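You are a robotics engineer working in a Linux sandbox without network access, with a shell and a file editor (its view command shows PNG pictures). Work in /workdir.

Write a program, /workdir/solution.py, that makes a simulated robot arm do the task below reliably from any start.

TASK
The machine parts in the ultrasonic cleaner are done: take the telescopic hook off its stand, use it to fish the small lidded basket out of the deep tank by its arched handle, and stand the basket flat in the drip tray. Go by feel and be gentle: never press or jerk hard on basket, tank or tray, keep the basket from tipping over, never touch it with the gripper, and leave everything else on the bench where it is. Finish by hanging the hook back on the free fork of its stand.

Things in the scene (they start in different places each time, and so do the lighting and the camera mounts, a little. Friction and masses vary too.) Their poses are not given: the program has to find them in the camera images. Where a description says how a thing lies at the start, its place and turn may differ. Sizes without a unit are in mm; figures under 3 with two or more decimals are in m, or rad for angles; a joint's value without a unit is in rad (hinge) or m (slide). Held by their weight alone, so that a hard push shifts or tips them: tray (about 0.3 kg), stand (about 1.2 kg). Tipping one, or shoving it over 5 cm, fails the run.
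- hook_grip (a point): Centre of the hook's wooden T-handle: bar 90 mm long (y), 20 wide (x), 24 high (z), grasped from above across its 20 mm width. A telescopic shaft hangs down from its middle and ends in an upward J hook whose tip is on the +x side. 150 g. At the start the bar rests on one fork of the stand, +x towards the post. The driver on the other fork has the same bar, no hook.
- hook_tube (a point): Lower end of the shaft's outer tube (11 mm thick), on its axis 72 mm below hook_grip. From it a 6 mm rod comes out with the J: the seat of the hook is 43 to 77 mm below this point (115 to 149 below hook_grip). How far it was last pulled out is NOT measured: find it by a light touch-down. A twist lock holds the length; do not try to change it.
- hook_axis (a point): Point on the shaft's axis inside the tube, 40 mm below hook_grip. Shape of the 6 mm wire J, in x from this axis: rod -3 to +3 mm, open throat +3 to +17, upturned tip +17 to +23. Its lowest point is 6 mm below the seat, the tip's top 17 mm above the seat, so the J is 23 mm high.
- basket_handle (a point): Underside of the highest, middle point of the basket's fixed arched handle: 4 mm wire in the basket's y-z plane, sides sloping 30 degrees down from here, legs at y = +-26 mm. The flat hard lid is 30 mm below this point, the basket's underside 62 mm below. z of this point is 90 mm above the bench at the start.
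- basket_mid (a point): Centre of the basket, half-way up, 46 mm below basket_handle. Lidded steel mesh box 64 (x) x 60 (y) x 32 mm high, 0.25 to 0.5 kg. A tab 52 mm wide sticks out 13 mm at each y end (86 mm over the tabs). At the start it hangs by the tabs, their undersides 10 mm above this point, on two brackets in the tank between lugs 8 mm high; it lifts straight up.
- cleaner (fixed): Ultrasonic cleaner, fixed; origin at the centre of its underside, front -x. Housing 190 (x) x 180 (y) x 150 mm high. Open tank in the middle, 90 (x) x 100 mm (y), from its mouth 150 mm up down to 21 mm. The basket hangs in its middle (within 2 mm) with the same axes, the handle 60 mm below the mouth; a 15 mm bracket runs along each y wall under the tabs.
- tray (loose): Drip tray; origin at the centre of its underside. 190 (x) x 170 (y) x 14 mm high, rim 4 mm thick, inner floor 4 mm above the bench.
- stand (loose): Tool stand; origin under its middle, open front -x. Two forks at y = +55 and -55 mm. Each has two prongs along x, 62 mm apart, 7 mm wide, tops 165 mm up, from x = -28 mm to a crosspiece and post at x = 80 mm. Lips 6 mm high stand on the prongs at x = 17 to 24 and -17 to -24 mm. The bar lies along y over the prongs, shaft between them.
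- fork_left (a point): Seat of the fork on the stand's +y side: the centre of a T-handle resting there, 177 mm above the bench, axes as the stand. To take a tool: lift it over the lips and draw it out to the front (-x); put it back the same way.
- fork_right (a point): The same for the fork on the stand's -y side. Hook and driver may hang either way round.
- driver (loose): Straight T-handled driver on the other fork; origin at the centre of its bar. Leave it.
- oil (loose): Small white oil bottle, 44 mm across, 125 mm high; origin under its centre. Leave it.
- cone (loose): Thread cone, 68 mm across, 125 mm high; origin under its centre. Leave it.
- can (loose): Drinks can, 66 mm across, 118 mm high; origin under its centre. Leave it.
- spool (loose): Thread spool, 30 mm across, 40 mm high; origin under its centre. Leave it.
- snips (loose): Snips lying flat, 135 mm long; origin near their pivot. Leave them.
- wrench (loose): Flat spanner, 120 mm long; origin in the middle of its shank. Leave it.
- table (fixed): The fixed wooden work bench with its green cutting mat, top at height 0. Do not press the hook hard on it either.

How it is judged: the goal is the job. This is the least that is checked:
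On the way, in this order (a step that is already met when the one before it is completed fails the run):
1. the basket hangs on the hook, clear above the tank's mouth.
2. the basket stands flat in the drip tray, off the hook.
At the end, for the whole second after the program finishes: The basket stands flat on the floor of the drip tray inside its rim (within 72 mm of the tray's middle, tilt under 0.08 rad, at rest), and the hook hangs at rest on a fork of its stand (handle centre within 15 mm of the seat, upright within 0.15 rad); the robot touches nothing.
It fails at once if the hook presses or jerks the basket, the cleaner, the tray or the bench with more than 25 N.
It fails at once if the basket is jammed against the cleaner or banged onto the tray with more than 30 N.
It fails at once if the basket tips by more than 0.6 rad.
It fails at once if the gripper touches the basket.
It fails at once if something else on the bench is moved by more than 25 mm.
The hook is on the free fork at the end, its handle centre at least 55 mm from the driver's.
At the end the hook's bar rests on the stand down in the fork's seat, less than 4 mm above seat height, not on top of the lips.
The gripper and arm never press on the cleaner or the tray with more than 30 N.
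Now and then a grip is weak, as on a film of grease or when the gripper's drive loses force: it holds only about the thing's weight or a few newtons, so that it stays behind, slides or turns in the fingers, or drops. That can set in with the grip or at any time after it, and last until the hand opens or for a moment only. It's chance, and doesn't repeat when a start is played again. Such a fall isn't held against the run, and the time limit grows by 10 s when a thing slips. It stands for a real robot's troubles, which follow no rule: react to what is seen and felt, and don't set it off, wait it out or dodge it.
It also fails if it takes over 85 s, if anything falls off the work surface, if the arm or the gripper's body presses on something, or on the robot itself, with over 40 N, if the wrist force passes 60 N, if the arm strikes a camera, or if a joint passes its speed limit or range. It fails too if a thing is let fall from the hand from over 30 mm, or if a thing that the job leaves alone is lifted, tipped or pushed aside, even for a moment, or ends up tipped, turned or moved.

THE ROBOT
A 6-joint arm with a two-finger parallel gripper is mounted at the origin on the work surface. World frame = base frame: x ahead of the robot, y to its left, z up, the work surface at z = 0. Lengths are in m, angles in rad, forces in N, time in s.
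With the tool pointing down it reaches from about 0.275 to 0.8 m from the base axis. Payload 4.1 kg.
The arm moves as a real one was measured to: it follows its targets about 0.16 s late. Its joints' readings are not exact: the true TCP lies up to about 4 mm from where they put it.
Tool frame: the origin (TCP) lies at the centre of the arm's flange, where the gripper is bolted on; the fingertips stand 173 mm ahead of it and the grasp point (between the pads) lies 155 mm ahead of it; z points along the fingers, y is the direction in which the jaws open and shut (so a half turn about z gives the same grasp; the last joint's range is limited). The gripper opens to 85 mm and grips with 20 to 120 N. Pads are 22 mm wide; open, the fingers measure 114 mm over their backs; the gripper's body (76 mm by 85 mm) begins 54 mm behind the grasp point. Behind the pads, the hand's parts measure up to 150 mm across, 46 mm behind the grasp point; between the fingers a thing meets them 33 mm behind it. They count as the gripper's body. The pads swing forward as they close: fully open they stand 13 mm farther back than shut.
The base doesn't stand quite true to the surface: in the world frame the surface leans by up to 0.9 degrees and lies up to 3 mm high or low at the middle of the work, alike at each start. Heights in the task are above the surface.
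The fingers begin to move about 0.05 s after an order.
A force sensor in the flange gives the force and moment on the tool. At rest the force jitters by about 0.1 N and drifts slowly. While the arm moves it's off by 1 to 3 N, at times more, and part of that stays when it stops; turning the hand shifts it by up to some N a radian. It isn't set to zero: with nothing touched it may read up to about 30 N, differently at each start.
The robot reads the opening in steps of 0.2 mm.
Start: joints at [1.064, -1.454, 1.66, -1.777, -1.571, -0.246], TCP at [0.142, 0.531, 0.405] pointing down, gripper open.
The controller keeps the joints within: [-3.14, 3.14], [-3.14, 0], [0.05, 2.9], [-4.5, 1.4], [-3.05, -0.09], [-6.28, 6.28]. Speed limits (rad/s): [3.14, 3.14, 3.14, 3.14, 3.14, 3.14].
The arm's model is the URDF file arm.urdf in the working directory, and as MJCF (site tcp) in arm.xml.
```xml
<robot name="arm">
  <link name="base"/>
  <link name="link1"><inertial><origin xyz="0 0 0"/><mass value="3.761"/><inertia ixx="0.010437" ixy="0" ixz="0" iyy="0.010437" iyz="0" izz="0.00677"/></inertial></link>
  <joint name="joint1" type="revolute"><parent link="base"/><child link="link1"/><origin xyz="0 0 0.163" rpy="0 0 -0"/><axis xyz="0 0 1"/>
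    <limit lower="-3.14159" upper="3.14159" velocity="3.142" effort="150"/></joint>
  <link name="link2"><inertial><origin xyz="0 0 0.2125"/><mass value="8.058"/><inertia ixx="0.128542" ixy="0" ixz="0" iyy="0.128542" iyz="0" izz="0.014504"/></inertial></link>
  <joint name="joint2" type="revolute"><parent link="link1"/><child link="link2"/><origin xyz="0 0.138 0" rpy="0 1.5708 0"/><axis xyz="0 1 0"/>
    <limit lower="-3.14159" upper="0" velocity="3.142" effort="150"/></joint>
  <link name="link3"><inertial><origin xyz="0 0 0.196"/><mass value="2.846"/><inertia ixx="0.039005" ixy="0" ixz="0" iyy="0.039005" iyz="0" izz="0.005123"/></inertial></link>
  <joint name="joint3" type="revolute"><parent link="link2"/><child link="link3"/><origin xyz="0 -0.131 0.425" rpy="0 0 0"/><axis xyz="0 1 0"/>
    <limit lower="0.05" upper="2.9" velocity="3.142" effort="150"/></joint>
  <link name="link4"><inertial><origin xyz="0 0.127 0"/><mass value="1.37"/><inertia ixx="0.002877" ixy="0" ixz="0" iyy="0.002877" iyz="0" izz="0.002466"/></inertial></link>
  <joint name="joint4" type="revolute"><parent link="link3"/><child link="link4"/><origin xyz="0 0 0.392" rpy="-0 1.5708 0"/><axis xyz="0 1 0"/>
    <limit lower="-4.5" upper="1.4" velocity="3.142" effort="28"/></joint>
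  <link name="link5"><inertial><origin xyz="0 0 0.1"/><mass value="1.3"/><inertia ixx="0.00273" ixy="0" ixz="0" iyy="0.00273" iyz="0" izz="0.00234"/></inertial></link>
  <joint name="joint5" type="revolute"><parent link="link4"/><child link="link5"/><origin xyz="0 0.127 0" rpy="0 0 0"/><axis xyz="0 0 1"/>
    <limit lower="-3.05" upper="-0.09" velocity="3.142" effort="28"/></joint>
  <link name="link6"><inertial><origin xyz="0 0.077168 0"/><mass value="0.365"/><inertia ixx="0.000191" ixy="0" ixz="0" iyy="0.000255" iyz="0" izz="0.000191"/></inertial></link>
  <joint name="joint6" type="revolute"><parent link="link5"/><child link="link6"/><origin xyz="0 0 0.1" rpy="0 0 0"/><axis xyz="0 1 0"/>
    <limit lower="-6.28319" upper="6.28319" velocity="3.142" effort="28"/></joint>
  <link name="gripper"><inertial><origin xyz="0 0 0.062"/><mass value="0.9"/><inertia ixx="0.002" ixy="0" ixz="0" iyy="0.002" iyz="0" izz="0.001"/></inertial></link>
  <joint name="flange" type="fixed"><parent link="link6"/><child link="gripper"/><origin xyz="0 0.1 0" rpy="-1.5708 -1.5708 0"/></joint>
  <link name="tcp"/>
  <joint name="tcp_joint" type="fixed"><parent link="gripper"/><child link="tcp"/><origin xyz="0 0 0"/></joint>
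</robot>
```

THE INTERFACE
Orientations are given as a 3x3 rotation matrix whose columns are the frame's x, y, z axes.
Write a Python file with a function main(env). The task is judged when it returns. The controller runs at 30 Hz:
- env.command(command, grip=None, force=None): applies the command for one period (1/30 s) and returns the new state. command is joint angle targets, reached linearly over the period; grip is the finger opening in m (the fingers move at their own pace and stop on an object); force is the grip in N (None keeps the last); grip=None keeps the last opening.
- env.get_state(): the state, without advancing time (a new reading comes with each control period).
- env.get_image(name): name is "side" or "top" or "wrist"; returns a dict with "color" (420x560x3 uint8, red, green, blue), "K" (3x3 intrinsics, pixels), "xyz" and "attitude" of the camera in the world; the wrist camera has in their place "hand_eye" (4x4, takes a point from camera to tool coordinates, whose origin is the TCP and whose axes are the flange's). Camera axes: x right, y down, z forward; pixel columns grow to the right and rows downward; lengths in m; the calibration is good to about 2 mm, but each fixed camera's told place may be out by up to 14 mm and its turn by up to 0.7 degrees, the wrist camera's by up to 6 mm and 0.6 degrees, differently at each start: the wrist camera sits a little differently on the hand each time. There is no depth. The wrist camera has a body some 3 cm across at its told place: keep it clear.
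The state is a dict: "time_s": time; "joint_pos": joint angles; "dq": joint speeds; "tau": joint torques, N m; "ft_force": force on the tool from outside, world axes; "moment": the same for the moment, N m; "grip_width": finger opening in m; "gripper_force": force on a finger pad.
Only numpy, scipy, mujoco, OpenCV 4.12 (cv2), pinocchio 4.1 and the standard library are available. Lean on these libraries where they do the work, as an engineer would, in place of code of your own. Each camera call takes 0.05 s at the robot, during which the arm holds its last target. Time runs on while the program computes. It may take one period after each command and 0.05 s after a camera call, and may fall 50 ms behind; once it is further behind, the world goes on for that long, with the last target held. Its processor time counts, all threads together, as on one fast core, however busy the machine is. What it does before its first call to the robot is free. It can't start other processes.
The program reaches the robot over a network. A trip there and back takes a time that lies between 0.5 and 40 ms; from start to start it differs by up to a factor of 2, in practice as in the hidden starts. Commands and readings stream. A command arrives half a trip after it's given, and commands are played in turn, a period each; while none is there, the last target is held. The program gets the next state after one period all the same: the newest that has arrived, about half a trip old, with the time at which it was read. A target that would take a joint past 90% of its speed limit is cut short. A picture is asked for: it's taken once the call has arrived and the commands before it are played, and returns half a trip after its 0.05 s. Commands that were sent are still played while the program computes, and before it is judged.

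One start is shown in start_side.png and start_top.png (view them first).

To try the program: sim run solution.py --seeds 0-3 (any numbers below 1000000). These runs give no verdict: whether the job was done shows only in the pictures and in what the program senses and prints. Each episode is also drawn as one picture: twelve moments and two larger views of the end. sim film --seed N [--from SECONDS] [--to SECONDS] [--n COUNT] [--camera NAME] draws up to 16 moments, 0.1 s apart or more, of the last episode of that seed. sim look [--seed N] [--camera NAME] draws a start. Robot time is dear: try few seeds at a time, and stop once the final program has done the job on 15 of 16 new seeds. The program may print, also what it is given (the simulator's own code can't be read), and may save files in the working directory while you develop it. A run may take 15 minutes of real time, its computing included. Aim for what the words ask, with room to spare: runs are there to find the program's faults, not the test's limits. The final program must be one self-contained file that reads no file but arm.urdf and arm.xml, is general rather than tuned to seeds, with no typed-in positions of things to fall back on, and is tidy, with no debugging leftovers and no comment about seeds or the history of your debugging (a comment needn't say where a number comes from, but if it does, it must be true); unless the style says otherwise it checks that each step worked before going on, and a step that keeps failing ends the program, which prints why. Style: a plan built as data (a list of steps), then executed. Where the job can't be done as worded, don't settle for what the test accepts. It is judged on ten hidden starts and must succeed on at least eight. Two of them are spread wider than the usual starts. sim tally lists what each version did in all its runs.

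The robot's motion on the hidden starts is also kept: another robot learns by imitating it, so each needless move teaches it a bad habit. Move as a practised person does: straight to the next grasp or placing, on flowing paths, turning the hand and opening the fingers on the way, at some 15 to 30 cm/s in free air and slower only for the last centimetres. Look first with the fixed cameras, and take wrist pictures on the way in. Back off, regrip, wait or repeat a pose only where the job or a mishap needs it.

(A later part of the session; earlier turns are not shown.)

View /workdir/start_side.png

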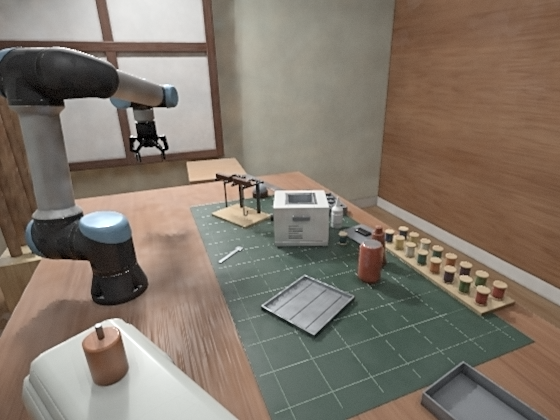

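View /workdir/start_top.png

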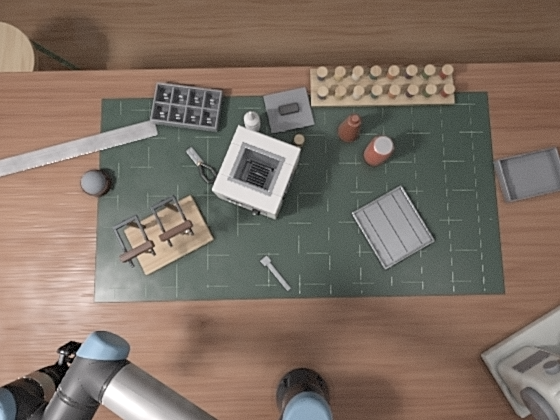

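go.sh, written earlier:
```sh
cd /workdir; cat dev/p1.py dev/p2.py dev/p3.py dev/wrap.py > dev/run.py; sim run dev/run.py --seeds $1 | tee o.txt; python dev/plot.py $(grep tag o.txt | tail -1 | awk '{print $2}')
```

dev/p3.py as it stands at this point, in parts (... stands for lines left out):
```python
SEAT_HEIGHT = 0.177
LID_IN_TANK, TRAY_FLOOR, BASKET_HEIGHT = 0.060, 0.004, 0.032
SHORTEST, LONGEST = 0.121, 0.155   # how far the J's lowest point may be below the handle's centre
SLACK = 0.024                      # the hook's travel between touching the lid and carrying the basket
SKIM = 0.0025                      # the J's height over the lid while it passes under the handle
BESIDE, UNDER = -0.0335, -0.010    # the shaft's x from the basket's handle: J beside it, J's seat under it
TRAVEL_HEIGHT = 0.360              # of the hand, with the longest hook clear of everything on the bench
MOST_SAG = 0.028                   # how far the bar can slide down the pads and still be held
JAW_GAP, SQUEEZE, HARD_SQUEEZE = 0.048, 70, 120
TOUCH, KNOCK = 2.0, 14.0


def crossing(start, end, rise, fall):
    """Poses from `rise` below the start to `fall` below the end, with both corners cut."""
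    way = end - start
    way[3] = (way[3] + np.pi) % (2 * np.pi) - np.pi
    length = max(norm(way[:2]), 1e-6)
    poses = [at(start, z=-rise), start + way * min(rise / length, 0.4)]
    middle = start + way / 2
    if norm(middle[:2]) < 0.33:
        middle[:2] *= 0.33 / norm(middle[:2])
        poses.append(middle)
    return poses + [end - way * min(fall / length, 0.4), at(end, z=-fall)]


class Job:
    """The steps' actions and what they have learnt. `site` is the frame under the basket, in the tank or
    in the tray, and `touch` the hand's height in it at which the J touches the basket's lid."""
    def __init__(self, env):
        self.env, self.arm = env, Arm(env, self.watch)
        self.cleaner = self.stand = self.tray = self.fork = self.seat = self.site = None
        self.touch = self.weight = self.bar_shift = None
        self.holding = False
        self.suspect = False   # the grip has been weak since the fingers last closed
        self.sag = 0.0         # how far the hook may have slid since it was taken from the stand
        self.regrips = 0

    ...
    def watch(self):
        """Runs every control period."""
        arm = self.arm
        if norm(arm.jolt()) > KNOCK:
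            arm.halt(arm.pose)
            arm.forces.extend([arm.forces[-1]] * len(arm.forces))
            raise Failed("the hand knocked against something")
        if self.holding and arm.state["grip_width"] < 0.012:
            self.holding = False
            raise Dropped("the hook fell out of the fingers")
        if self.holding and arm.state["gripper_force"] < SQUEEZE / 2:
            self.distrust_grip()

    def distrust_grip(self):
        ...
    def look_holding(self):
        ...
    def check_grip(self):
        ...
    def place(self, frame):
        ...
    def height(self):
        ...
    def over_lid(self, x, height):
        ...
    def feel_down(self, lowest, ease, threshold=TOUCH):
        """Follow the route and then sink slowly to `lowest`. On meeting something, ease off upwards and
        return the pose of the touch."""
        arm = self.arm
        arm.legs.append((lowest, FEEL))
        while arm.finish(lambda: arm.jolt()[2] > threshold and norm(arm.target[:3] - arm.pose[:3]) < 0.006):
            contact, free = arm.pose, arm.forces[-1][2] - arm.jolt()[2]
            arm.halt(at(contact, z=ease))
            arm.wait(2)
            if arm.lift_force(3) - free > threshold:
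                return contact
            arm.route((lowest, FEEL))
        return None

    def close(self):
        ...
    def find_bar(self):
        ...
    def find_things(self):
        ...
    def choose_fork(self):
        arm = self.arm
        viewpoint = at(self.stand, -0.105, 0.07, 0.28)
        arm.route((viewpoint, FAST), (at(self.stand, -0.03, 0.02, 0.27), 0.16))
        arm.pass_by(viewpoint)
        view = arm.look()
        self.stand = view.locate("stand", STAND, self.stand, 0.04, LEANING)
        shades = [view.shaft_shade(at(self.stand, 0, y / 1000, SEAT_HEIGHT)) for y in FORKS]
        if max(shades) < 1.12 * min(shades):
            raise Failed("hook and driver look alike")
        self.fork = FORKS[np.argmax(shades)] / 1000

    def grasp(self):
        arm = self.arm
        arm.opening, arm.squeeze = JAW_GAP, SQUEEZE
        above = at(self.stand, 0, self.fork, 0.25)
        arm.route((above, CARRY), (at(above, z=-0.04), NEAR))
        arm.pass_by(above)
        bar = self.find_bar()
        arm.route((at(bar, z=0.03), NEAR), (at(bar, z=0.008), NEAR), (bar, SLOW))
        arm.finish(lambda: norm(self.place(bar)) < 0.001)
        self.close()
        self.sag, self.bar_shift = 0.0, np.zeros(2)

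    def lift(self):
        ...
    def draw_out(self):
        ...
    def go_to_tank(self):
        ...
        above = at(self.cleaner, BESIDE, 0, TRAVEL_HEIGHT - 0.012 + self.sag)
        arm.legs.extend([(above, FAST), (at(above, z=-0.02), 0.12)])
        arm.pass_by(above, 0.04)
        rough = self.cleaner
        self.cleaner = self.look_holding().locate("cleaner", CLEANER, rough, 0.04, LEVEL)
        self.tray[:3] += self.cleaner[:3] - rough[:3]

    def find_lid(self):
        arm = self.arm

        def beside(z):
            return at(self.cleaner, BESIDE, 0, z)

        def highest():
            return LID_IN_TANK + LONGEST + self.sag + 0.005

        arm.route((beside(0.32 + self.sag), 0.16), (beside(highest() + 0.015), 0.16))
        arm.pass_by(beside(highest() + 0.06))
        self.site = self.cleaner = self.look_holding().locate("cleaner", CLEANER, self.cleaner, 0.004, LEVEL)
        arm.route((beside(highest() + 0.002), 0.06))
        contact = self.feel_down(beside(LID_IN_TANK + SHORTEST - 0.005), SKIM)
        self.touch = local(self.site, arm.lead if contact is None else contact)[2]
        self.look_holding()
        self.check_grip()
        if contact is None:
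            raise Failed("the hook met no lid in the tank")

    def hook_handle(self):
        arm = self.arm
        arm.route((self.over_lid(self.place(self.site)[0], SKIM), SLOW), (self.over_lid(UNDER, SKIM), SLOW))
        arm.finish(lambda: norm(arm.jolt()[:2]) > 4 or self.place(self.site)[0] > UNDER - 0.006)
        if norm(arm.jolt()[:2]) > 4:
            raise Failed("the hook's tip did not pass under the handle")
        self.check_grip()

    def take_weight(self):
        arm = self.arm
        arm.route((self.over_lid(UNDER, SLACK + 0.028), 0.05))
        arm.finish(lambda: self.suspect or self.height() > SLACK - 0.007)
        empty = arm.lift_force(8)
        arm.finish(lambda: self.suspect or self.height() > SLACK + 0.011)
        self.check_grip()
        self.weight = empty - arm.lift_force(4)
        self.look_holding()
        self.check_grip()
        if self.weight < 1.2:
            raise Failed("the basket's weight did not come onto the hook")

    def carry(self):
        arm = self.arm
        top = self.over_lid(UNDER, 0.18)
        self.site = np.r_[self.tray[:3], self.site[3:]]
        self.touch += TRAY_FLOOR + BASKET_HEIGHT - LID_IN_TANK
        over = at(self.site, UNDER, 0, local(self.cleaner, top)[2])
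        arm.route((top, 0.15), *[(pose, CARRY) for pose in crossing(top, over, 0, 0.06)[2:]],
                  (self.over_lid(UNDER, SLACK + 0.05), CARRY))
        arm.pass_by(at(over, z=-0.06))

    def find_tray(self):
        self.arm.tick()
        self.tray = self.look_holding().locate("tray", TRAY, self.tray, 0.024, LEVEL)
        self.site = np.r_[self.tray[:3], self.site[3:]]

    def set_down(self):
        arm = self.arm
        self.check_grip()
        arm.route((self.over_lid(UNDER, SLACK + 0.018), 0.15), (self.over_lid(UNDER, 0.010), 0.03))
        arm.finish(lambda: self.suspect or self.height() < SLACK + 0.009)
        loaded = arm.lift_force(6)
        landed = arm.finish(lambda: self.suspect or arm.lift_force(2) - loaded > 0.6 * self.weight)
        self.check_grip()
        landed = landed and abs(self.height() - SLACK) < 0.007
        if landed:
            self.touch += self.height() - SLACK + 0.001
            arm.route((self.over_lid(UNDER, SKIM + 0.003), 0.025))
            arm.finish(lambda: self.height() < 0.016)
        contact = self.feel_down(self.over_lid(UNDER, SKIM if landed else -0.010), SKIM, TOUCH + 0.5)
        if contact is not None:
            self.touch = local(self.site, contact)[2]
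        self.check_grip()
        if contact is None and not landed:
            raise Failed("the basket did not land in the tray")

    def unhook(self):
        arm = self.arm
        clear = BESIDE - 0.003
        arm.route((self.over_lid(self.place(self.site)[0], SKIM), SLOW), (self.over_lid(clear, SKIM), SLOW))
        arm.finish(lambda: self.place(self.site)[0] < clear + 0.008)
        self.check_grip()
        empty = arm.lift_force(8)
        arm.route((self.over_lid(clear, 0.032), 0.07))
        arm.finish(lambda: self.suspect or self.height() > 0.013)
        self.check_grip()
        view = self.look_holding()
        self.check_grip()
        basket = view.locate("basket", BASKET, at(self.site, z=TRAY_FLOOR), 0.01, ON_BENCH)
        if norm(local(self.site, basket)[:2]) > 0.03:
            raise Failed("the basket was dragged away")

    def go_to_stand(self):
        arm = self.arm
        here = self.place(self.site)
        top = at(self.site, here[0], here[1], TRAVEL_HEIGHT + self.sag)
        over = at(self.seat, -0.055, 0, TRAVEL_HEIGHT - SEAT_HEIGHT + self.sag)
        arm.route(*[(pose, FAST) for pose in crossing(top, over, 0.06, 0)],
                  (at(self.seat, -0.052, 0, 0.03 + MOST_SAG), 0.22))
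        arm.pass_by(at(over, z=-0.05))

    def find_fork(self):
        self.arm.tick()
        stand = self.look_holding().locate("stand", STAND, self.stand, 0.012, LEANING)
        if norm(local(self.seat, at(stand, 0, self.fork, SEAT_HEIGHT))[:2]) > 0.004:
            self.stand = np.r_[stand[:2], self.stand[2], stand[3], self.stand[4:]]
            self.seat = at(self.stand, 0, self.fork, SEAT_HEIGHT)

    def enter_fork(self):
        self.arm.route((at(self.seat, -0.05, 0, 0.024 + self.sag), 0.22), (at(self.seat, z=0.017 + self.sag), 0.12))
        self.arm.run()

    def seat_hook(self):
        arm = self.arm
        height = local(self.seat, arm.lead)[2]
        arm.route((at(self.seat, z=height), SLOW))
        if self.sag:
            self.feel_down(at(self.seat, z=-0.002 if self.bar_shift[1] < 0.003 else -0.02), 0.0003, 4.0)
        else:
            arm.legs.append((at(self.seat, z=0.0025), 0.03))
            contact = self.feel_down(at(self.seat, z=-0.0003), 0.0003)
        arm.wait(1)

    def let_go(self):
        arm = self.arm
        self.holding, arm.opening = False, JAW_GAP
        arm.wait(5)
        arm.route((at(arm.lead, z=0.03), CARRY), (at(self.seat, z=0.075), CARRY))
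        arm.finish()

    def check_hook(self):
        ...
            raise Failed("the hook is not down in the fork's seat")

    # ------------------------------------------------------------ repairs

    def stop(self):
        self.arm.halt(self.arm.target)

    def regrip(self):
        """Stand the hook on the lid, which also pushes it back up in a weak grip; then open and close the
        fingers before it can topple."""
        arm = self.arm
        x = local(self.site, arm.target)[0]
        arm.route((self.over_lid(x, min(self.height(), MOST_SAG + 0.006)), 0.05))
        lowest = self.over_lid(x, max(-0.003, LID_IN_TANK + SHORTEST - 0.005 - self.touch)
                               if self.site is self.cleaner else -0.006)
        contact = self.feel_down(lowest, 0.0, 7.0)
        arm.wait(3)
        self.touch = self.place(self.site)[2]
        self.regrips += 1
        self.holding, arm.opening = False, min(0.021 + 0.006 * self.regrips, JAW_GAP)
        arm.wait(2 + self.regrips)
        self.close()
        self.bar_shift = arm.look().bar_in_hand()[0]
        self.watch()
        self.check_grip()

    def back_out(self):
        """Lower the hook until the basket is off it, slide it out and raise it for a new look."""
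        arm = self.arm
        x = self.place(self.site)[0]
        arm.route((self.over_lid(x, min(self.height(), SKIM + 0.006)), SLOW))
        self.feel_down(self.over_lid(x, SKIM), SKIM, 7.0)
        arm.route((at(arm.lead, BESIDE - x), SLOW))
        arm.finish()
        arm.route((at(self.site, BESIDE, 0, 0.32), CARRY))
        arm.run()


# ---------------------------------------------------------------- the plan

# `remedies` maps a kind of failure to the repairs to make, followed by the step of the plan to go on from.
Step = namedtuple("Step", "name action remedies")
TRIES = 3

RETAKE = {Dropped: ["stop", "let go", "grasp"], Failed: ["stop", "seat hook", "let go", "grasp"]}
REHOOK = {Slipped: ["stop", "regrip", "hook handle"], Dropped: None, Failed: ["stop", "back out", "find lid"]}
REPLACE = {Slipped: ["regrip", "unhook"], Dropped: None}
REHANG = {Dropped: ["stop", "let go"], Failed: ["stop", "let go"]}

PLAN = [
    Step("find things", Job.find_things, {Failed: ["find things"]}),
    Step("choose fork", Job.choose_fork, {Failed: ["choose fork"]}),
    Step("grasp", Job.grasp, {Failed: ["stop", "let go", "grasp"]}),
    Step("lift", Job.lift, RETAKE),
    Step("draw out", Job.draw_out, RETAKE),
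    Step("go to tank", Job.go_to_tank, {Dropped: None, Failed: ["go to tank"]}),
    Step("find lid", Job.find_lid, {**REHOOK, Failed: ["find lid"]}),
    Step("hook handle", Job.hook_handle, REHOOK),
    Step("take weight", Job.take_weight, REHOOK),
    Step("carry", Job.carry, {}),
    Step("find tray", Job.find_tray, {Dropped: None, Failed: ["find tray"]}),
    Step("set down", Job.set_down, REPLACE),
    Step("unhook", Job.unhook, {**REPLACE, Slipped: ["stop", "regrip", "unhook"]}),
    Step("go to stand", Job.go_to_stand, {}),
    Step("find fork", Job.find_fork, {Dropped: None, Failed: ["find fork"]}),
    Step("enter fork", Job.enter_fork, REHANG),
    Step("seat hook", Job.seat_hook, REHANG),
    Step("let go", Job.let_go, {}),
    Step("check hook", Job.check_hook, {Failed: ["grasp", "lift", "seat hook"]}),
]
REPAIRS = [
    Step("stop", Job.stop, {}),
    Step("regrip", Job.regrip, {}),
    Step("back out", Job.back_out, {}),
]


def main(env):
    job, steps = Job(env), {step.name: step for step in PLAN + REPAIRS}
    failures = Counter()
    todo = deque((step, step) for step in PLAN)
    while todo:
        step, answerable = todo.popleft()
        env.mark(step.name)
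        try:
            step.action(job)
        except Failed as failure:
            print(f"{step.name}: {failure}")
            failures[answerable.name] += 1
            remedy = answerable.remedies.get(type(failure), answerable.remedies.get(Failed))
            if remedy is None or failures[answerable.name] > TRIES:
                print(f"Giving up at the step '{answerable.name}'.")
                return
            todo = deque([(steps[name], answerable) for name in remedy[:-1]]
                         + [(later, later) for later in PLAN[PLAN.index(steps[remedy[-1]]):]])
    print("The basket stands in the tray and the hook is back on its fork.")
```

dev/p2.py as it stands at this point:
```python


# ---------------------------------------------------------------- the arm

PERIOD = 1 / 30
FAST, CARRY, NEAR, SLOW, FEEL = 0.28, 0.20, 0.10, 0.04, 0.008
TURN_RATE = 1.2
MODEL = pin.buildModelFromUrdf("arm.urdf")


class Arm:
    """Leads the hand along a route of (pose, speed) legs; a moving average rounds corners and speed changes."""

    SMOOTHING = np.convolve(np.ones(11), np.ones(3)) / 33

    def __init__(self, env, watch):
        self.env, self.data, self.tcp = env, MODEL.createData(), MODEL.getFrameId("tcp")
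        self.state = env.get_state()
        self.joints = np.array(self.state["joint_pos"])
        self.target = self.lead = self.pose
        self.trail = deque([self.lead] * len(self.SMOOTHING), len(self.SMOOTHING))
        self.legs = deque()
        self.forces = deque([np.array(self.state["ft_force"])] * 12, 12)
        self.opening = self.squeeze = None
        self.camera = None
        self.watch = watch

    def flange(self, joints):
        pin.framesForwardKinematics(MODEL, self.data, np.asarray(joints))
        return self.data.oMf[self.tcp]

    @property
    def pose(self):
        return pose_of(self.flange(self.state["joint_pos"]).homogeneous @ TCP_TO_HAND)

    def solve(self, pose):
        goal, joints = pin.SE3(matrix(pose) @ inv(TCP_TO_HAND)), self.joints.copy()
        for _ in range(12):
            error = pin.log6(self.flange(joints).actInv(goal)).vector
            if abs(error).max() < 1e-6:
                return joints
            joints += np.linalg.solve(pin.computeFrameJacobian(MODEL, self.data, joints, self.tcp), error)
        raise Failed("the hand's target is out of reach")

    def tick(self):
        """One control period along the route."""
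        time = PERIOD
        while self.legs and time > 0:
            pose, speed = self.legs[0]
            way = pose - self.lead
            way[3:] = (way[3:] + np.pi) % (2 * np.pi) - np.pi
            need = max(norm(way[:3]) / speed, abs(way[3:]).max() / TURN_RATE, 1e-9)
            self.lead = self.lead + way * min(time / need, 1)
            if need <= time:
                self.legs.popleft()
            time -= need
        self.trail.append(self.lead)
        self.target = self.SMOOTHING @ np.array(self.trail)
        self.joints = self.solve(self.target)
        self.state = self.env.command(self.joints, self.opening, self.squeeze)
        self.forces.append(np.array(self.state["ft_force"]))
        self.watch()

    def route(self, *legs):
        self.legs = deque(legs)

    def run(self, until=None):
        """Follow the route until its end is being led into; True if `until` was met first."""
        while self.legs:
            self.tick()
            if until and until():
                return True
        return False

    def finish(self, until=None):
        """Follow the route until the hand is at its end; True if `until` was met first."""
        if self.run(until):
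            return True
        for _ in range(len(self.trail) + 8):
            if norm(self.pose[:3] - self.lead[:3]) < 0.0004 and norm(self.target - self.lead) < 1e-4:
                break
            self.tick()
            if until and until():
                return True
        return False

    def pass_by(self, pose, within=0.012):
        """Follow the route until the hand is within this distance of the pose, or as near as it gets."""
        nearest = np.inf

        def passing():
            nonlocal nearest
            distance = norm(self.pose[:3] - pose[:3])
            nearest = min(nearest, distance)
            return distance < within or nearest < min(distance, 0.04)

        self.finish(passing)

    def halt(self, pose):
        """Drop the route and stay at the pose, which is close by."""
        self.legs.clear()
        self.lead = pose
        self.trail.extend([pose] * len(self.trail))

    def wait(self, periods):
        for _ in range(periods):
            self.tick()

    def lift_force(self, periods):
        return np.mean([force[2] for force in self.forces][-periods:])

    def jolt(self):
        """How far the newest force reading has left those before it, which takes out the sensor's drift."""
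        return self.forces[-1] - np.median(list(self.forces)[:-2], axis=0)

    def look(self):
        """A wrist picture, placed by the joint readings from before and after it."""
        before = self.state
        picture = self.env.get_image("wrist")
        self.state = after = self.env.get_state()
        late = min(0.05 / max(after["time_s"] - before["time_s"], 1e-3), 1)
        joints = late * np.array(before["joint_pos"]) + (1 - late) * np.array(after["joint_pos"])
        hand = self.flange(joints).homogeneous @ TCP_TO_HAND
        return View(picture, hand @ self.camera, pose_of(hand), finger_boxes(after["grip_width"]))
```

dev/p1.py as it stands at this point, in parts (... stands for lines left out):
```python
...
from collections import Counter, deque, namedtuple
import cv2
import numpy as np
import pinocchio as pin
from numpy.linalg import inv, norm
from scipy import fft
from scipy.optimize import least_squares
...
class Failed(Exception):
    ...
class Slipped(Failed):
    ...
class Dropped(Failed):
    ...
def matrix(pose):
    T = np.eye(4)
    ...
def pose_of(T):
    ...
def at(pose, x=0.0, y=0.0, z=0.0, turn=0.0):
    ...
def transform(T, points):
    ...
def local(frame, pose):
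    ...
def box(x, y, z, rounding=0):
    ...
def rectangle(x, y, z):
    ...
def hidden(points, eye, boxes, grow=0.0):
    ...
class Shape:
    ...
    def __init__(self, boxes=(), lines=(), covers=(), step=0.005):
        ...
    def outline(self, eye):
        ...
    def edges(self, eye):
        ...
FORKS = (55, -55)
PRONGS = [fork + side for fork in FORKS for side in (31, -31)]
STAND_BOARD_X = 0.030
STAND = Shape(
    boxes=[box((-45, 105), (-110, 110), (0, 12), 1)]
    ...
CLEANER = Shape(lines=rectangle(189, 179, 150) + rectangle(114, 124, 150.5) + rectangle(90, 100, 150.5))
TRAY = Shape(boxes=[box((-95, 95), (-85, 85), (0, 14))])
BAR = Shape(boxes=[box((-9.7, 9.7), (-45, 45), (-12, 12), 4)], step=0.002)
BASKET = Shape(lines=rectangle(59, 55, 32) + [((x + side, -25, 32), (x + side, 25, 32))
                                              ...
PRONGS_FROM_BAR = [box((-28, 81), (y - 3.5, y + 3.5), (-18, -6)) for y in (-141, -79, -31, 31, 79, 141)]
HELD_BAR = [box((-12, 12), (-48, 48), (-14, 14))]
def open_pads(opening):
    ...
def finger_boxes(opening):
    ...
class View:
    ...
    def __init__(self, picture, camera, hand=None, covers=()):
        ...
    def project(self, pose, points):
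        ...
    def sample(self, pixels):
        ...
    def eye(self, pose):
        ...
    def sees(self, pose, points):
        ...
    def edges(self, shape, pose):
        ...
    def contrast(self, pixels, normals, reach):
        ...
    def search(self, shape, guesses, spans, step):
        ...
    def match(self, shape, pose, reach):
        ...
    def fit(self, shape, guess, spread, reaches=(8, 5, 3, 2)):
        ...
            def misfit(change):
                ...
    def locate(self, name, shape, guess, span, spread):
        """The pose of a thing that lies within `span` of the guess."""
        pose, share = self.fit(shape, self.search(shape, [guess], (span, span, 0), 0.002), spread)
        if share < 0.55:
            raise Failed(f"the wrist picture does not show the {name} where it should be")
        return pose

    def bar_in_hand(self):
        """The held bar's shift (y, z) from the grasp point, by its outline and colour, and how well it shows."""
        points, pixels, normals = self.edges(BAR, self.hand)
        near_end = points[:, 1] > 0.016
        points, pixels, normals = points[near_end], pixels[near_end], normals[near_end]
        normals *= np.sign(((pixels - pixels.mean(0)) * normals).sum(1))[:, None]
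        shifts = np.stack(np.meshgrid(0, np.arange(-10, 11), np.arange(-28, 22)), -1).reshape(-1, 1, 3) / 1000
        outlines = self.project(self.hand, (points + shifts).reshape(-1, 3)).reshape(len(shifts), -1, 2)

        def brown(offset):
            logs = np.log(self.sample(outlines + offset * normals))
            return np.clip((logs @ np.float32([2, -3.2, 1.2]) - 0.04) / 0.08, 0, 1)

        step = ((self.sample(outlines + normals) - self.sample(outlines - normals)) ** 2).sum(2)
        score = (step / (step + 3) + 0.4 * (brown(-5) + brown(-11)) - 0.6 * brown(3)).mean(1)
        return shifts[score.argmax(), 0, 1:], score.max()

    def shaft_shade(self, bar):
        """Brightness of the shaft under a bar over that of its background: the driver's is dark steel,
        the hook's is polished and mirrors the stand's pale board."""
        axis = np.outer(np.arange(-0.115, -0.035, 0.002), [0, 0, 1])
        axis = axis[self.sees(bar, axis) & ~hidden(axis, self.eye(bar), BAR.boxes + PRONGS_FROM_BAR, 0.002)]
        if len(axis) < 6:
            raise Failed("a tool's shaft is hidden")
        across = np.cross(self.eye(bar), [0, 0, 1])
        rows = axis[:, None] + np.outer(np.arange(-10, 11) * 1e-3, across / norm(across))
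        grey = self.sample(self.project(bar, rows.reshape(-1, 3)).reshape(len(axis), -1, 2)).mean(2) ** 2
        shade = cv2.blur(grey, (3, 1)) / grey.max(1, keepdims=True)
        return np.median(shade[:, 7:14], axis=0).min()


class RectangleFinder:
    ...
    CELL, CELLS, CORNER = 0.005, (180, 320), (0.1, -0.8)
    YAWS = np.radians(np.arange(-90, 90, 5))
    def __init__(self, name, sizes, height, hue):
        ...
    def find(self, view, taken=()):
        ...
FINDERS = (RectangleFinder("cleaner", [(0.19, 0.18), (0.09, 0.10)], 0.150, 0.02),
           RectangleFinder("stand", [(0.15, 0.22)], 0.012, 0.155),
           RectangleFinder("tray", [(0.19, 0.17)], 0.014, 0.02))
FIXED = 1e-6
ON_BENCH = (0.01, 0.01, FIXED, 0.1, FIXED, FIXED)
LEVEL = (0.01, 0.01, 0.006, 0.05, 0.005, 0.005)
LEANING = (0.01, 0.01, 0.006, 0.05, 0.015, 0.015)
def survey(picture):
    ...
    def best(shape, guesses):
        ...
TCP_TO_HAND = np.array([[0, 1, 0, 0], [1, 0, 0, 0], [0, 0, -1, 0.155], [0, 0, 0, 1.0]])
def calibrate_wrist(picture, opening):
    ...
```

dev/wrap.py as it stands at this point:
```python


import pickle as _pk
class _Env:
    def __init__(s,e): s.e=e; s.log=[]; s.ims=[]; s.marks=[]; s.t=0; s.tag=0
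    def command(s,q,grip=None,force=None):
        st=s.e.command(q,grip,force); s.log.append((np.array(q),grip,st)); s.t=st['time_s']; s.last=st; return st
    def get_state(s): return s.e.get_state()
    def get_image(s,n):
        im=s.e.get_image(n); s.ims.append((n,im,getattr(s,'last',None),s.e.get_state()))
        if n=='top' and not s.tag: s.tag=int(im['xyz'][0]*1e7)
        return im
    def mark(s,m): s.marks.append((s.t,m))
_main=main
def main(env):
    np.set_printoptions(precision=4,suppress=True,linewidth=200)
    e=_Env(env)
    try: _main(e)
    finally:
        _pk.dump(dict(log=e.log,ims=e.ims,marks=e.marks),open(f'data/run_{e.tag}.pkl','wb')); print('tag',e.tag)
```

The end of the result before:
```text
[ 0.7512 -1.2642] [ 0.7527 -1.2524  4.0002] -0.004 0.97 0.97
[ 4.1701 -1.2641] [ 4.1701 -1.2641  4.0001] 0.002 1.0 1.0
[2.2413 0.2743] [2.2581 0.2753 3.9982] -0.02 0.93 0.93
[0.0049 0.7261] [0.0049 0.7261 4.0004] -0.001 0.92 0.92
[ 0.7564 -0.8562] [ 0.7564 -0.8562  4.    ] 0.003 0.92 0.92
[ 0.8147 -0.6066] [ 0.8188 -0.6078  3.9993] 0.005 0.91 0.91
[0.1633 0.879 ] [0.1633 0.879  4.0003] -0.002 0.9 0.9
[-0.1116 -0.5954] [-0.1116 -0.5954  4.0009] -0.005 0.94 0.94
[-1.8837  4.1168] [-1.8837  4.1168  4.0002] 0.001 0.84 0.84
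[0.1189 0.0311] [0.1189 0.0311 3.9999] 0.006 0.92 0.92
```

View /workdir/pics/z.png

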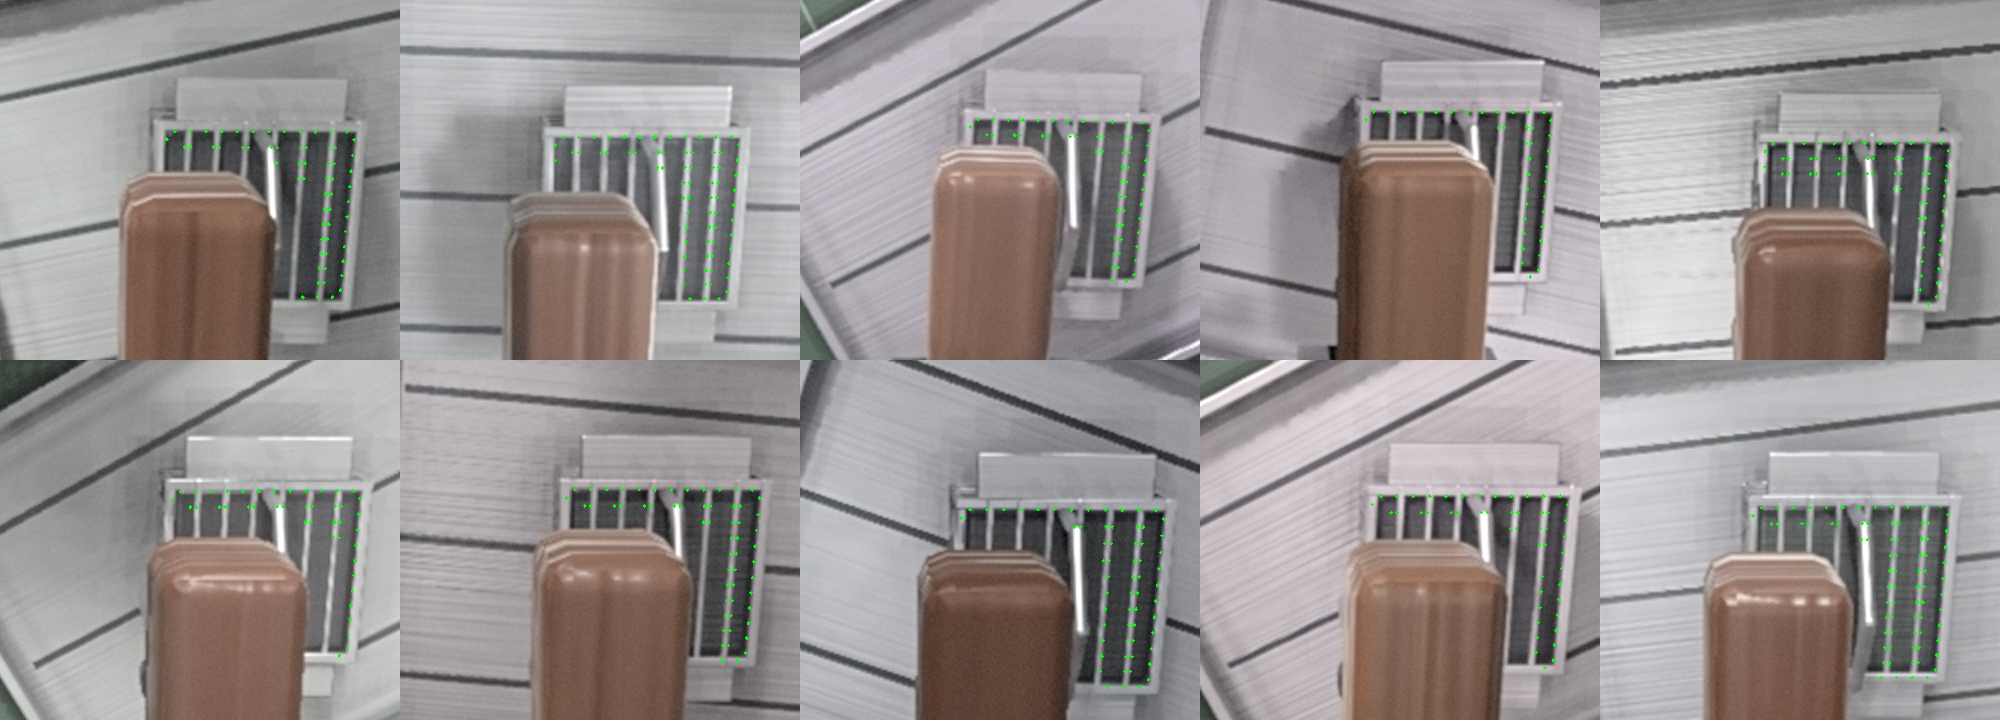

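```bash
cd /workdir; python - <<'E'
s=open('dev/p3.py').read()
def rep(a,b):
    global s
    assert s.count(a)==1,(a,s.count(a)); s=s.replace(a,b)
def between(a,b,new):
    global s
    i=s.index(a); j=s.index(b,i); s=s[:i]+new+s[j:]
rep("arm.forces.extend([arm.forces[-1]] * len(arm.forces))","arm.tare()")
rep('''            arm.halt(at(contact, z=ease))
            arm.wait(2)
            if arm.lift_force(3) - free > threshold:''','''            arm.halt(at(contact, z=ease))
            arm.tare()
            arm.wait(2)
            if arm.lift_force(3) - free > threshold:''')
rep("self.touch = self.weight = self.bar_shift = None","self.touch = self.deepest = self.weight = self.bar_shift = None")
rep('''    in the tray, and `touch` the hand's height in it at which the J touches the basket's lid."""''','''    in the tray; `touch` is the hand's height in it at which the J touches the basket's lid, and `deepest`
    the height below which the hand must not go."""''')
rep("        arm.opening, arm.squeeze = JAW_GAP, SQUEEZE\n","        self.holding, arm.opening = False, JAW_GAP\n")
between("    def find_lid(self):","    def hook_handle",'''    def find_lid(self):
        arm = self.arm
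        self.site, self.deepest = self.cleaner, LID_IN_TANK + SHORTEST - 0.005

        def beside(z):
            return at(self.site, BESIDE, 0, z + self.sag)

        highest = LID_IN_TANK + LONGEST + 0.006
        arm.route((beside(0.32), 0.16), (beside(highest + 0.02), 0.16), (beside(highest), 0.06))
        arm.pass_by(beside(highest + 0.06))
        view = self.look_holding()
        self.site = self.cleaner = view.locate("cleaner", CLEANER, self.cleaner, 0.004, LEVEL)
        basket, share = view.basket(at(self.cleaner, z=LID_IN_TANK - BASKET_HEIGHT), 0.004)
        if share > 0.6:
            self.site = at(self.cleaner, *np.clip(local(self.cleaner, basket)[:2], -0.003, 0.003))
        arm.route((beside(highest), 0.06))
        contact = self.feel_down(at(self.site, BESIDE, 0, self.deepest), SKIM)
        self.touch = local(self.site, arm.lead if contact is None else contact)[2]
        self.look_holding()
        self.check_grip()
        if contact is None:
            raise Failed("the hook met no lid in the tank")

''')
rep("        self.touch += TRAY_FLOOR + BASKET_HEIGHT - LID_IN_TANK\n","        self.touch += TRAY_FLOOR + BASKET_HEIGHT - LID_IN_TANK\n        self.deepest = self.touch - 0.010\n")
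rep("self.over_lid(UNDER, SKIM if landed else -0.010), SKIM, TOUCH + 0.5)","self.over_lid(UNDER, SKIM if landed else -0.010), SKIM)")
s=s.replace("        self.arm.tick()\n","")
rep("        empty = arm.lift_force(8)\n        arm.route((self.over_lid(clear","        arm.route((self.over_lid(clear")
between("        basket = view.locate(\"basket\"","    def go_to_stand",'''        basket, share = view.basket(at(self.site, z=TRAY_FLOOR), 0.03)
        if share < 0.5:
            raise Failed("the basket is not seen standing in the tray")
        shift = local(self.site, basket)[:2]
        self.site = at(self.site, *shift)
        if shift[0] < -0.012:
            raise Failed("the basket came along with the hook")
        if norm(local(self.tray, basket)[:2]) > 0.04:
            raise Failed("the basket is too near the tray's rim")

''')
between("    def seat_hook(self):","    def let_go",'''    def seat_hook(self):
        arm = self.arm
        height = local(self.seat, arm.lead)[2]
        arm.route((at(self.seat, z=height), SLOW), (at(self.seat, z=min(height, 0.0025 + self.sag)), 0.03))
        press = 0.003 + max(self.bar_shift[1], 0) if self.sag else 0.0003
        self.feel_down(at(self.seat, z=-press), 0.0003)

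''')
between("    def regrip(self):","    def back_out",'''    def settle(self):
        self.arm.finish()

    def stand_on_lid(self):
        """Lower the J onto the lid; a hook that has slid down in a weak grip is pushed back up."""
        arm = self.arm
        x, y, _ = local(self.site, arm.lead)
        arm.route((at(self.site, x, y, self.touch + min(self.height(), self.sag + 0.006)), 0.05))
        self.feel_down(at(self.site, x, y, max(self.touch - 0.005, self.deepest)), 0.0, FIRM_TOUCH)
        arm.wait(3)
        self.touch = self.place(self.site)[2]

    def regrip(self):
        """Open and close the fingers before the standing hook can topple."""
        arm = self.arm
        self.regrips += 1
        self.holding, arm.opening = False, min(0.021 + 0.006 * self.regrips, JAW_GAP)
        arm.wait(2 + self.regrips)
        self.close()
        self.bar_shift = arm.look().bar_in_hand()[0]
        arm.tick()
        self.check_grip()

''')
rep("self.feel_down(self.over_lid(x, SKIM), SKIM, 7.0)","self.feel_down(self.over_lid(x, SKIM), SKIM, FIRM_TOUCH)")
rep("TOUCH, KNOCK = 2.0, 14.0","TOUCH, FIRM_TOUCH, KNOCK = 2.0, 6.5, 14.0   # a firm touch is more than the basket's weight")
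between("RETAKE = ","def main",'''RETAKE = {Dropped: ["stop", "let go", "grasp"], Failed: ["stop", "seat hook", "let go", "grasp"]}
REHOOK = {Dropped: None, Slipped: ["stop", "stand on lid", "regrip", "hook handle"],
          Failed: ["stop", "back out", "find lid"]}
REPLACE = {Dropped: None, Slipped: ["stop", "stand on lid", "regrip", "unhook"],
           Failed: ["stop", "stand on lid", "unhook"]}
REHANG = {Dropped: ["stop", "let go"], Failed: ["stop", "go to stand"]}

PLAN = [
    Step("find things", Job.find_things, {Failed: ["find things"]}),
    Step("choose fork", Job.choose_fork, {Failed: ["choose fork"]}),
    Step("grasp", Job.grasp, {Failed: ["stop", "let go", "grasp"]}),
    Step("lift", Job.lift, RETAKE),
    Step("draw out", Job.draw_out, RETAKE),
    Step("go to tank", Job.go_to_tank, {Dropped: None, Failed: ["go to tank"]}),
    Step("find lid", Job.find_lid, {**REHOOK, Slipped: ["regrip", "hook handle"], Failed: ["find lid"]}),
    Step("hook handle", Job.hook_handle, REHOOK),
    Step("take weight", Job.take_weight, REHOOK),
    Step("carry", Job.carry, {}),
    Step("find tray", Job.find_tray, {Dropped: None, Failed: ["settle", "find tray"]}),
    Step("set down", Job.set_down, REPLACE),
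    Step("unhook", Job.unhook, REPLACE),
    Step("go to stand", Job.go_to_stand, {}),
    Step("find fork", Job.find_fork, {Dropped: None, Failed: ["settle", "find fork"]}),
    Step("enter fork", Job.enter_fork, REHANG),
    Step("seat hook", Job.seat_hook, REHANG),
    Step("let go", Job.let_go, {}),
    Step("check hook", Job.check_hook, {Failed: ["grasp", "lift", "seat hook"]}),
]
REPAIRS = [
    Step("stop", Job.stop, {}),
    Step("settle", Job.settle, {}),
    Step("stand on lid", Job.stand_on_lid, {}),
    Step("regrip", Job.regrip, {}),
    Step("back out", Job.back_out, {}),
]


''')
rep("        env.mark(step.name)\n","")
rep("        self.stand = view.locate(\"stand\", STAND, self.stand, 0.04, LEANING)\n","        self.stand = view.locate(\"stand\", STAND, self.stand, 0.04, LEANING)\n")
rep("        self.fork = FORKS[np.argmax(shades)] / 1000\n","        self.fork = FORKS[np.argmax(shades)] / 1000\n        self.seat = at(self.stand, 0, self.fork, SEAT_HEIGHT)\n")
open('dev/p3.py','w').write(s)
s=open('dev/p2.py').read()
rep('''    def look(self):''','''    def tare(self):
        self.forces.extend([self.forces[-1]] * len(self.forces))

    def look(self):''')
open('dev/p2.py','w').write(s)
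s=open('dev/p1.py').read()
rep('''    def bar_in_hand(self):''','''    def basket(self, guess, span):
        """The basket's pose by its lid's grille, up to `span` from the guess, and the share that matches."""
        return self.fit(BASKET, self.search(BASKET, [guess], (span, min(span, 0.01), 0), 0.001), ON_BENCH, (2, 2))

    def bar_in_hand(self):''')
open('dev/p1.py','w').write(s)
E
cat > dev/wrap.py <<'E'


import pickle as _pk, json as _js, os as _os
class _Env:
    def __init__(s,e): s.e=e; s.log=[]; s.ims=[]; s.marks=[]; s.t=0; s.tag=0; s.fault=_js.load(open('dev/fault.json')) if _os.path.exists('dev/fault.json') else None; s.on=None; s.done=False
    def command(s,q,grip=None,force=None):
        f=s.fault
        if f and s.on is not None and not s.done and s.t>=s.on:
            if grip>.021 or s.t>s.on+f['dur']: s.done=True
            else: grip=f['grip']
        st=s.e.command(q,grip,force); s.log.append((np.array(q),grip,st)); s.t=st['time_s']; s.last=st; return st
    def get_state(s): s.last=s.e.get_state(); return s.last
    def get_image(s,n):
        a=s.last; im=s.e.get_image(n); s.ims.append((n,im,a,s.e.get_state()))
        if n=='top' and not s.tag: s.tag=int(im['xyz'][0]*1e7)
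        return im
    def mark(s,m):
        s.marks.append((s.t,m))
        if s.fault and s.on is None and m==s.fault['step']: s.on=s.t+s.fault['after']
def _w(st):
    def f(job): job.env.mark(st.name); st.action(job)
    return st._replace(action=f)
PLAN[:]=map(_w,PLAN); REPAIRS[:]=map(_w,REPAIRS)
_N=[]
def _spy(name,fmt):
    o=getattr(View,name)
    def f(*a,**k):
        r=o(*a,**k); _N.append(fmt(r,*a)); return r
    setattr(View,name,f)
_spy('bar_in_hand',lambda r,*a:f'h({r[0][0]*1e3:.0f},{r[0][1]*1e3:.0f},{r[1]:.1f})')
_spy('shaft_shade',lambda r,*a:f's{r:.2f}')
_spy('basket',lambda r,v,g,sp:f'b({local(g,r[0])[0]*1e3:.1f},{local(g,r[0])[1]*1e3:.1f})')
_spy('fit',lambda r,*a:f'{r[1]*100:.0f}')
_main=main
def main(env):
    e=_Env(env)
    try: _main(e)
    finally:
        _pk.dump(dict(log=e.log,ims=e.ims,marks=e.marks),open(f'data/run_{e.tag}.pkl','wb')); print(*_N)
        g=np.array([l[2]['gripper_force'] for l in e.log]); w=np.array([l[2]['grip_width'] for l in e.log]); t=np.array([l[2]['time_s'] for l in e.log]); c=np.array([l[1]==0 for l in e.log])
        k=c&(g<30)&(w<.0205)
        if k.sum()>2: print('WEAK',t[k][[0,-1]].round(2),np.median(g[k]).round(1),[m for tt,m in e.marks if tt<=t[k][0]][-1])
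        print('tag',e.tag)
E
sed -i 's/| tee o.txt;/| tee o.txt | grep -v -e printed: -e drawn | sed "s,(forces.*limit),,";/' dev/go.sh; mkdir -p old; mv data/run_* old/; bash dev/go.sh 11-14
```

View /workdir/pics/p.png

```text
seed 11: ran (28.85 s, 0.17 s of it while the program computed)
  peaks : {'wrist_N': 7.61, 'joint_speed': 0.28}
    choose fork: a tool's shaft is hidden
    The basket stands in the tray and the hook is back on its fork.
    99 60 89 73 99 97 99 s0.35 90 s0.40 s0.78 84 81 h(-1,-1,1.1) h(1,0,1.1) 57 h(1,0,1.1) 85 72 b(0.5,-2.0) h(1,1,1.1) h(1,0,1.1) h(0,-2,1.2) 100 h(0,-1,1.2) 87 b(-0.2,-0.0) h(0,-1,1.1) 81 89 88
    tag 3644680
seed 12: ran (39.03 s, 0.1 s of it while the program computed)
  peaks : {'wrist_N': 10.14, 'joint_speed': 0.53}
    find lid: the grip on the hook is weak
    set down: the grip on the hook is weak
    The basket stands in the tray and the hook is back on its fork.
    98 57 88 72 100 97 88 s0.55 s0.32 92 85 h(1,3,1.1) h(1,3,1.3) 90 h(1,2,1.1) 86 81 b(1.3,-1.9) h(1,3,1.2) h(1,0,1.2) h(1,-1,1.0) h(-5,-3,1.0) 100 h(-5,-1,1.1) h(0,-1,1.1) 76 b(-4.5,4.3) h(0,0,1.2) 93 94 88
    WEAK [ 4.64 13.81] 18.7 go to tank
    tag 3773960
seed 13: ran (25.58 s, 0.16 s of it while the program computed)
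  peaks : {'wrist_N': 6.0, 'joint_speed': 0.38}
    The basket stands in the tray and the hook is back on its fork.
    93 56 88 74 100 92 89 s0.45 s0.75 91 83 h(-1,-1,1.2) h(-1,-1,1.3) 97 h(-1,-1,1.2) 89 69 b(1.3,1.7) h(-1,-1,1.2) h(-1,-1,1.2) h(-1,-1,1.2) 100 h(-1,-1,1.3) 84 b(-1.4,-1.5) h(-1,0,1.2) 82 87 85
    tag 3960441
seed 14: ran (30.33 s, 0.28 s of it while the program computed)
  peaks : {'wrist_N': 5.79, 'joint_speed': 0.29}
    The basket stands in the tray and the hook is back on its fork.
    94 54 89 73 100 97 93 s0.46 s0.71 87 84 h(-1,-1,1.0) h(0,2,1.0) 93 h(0,2,1.0) 88 68 b(1.3,-0.9) h(0,2,1.2) h(0,0,1.1) h(-1,-1,1.1) 97 h(0,2,1.0) 90 b(-1.3,-0.8) h(0,2,1.1) 86 87 85
    tag 3919437
4 run
```

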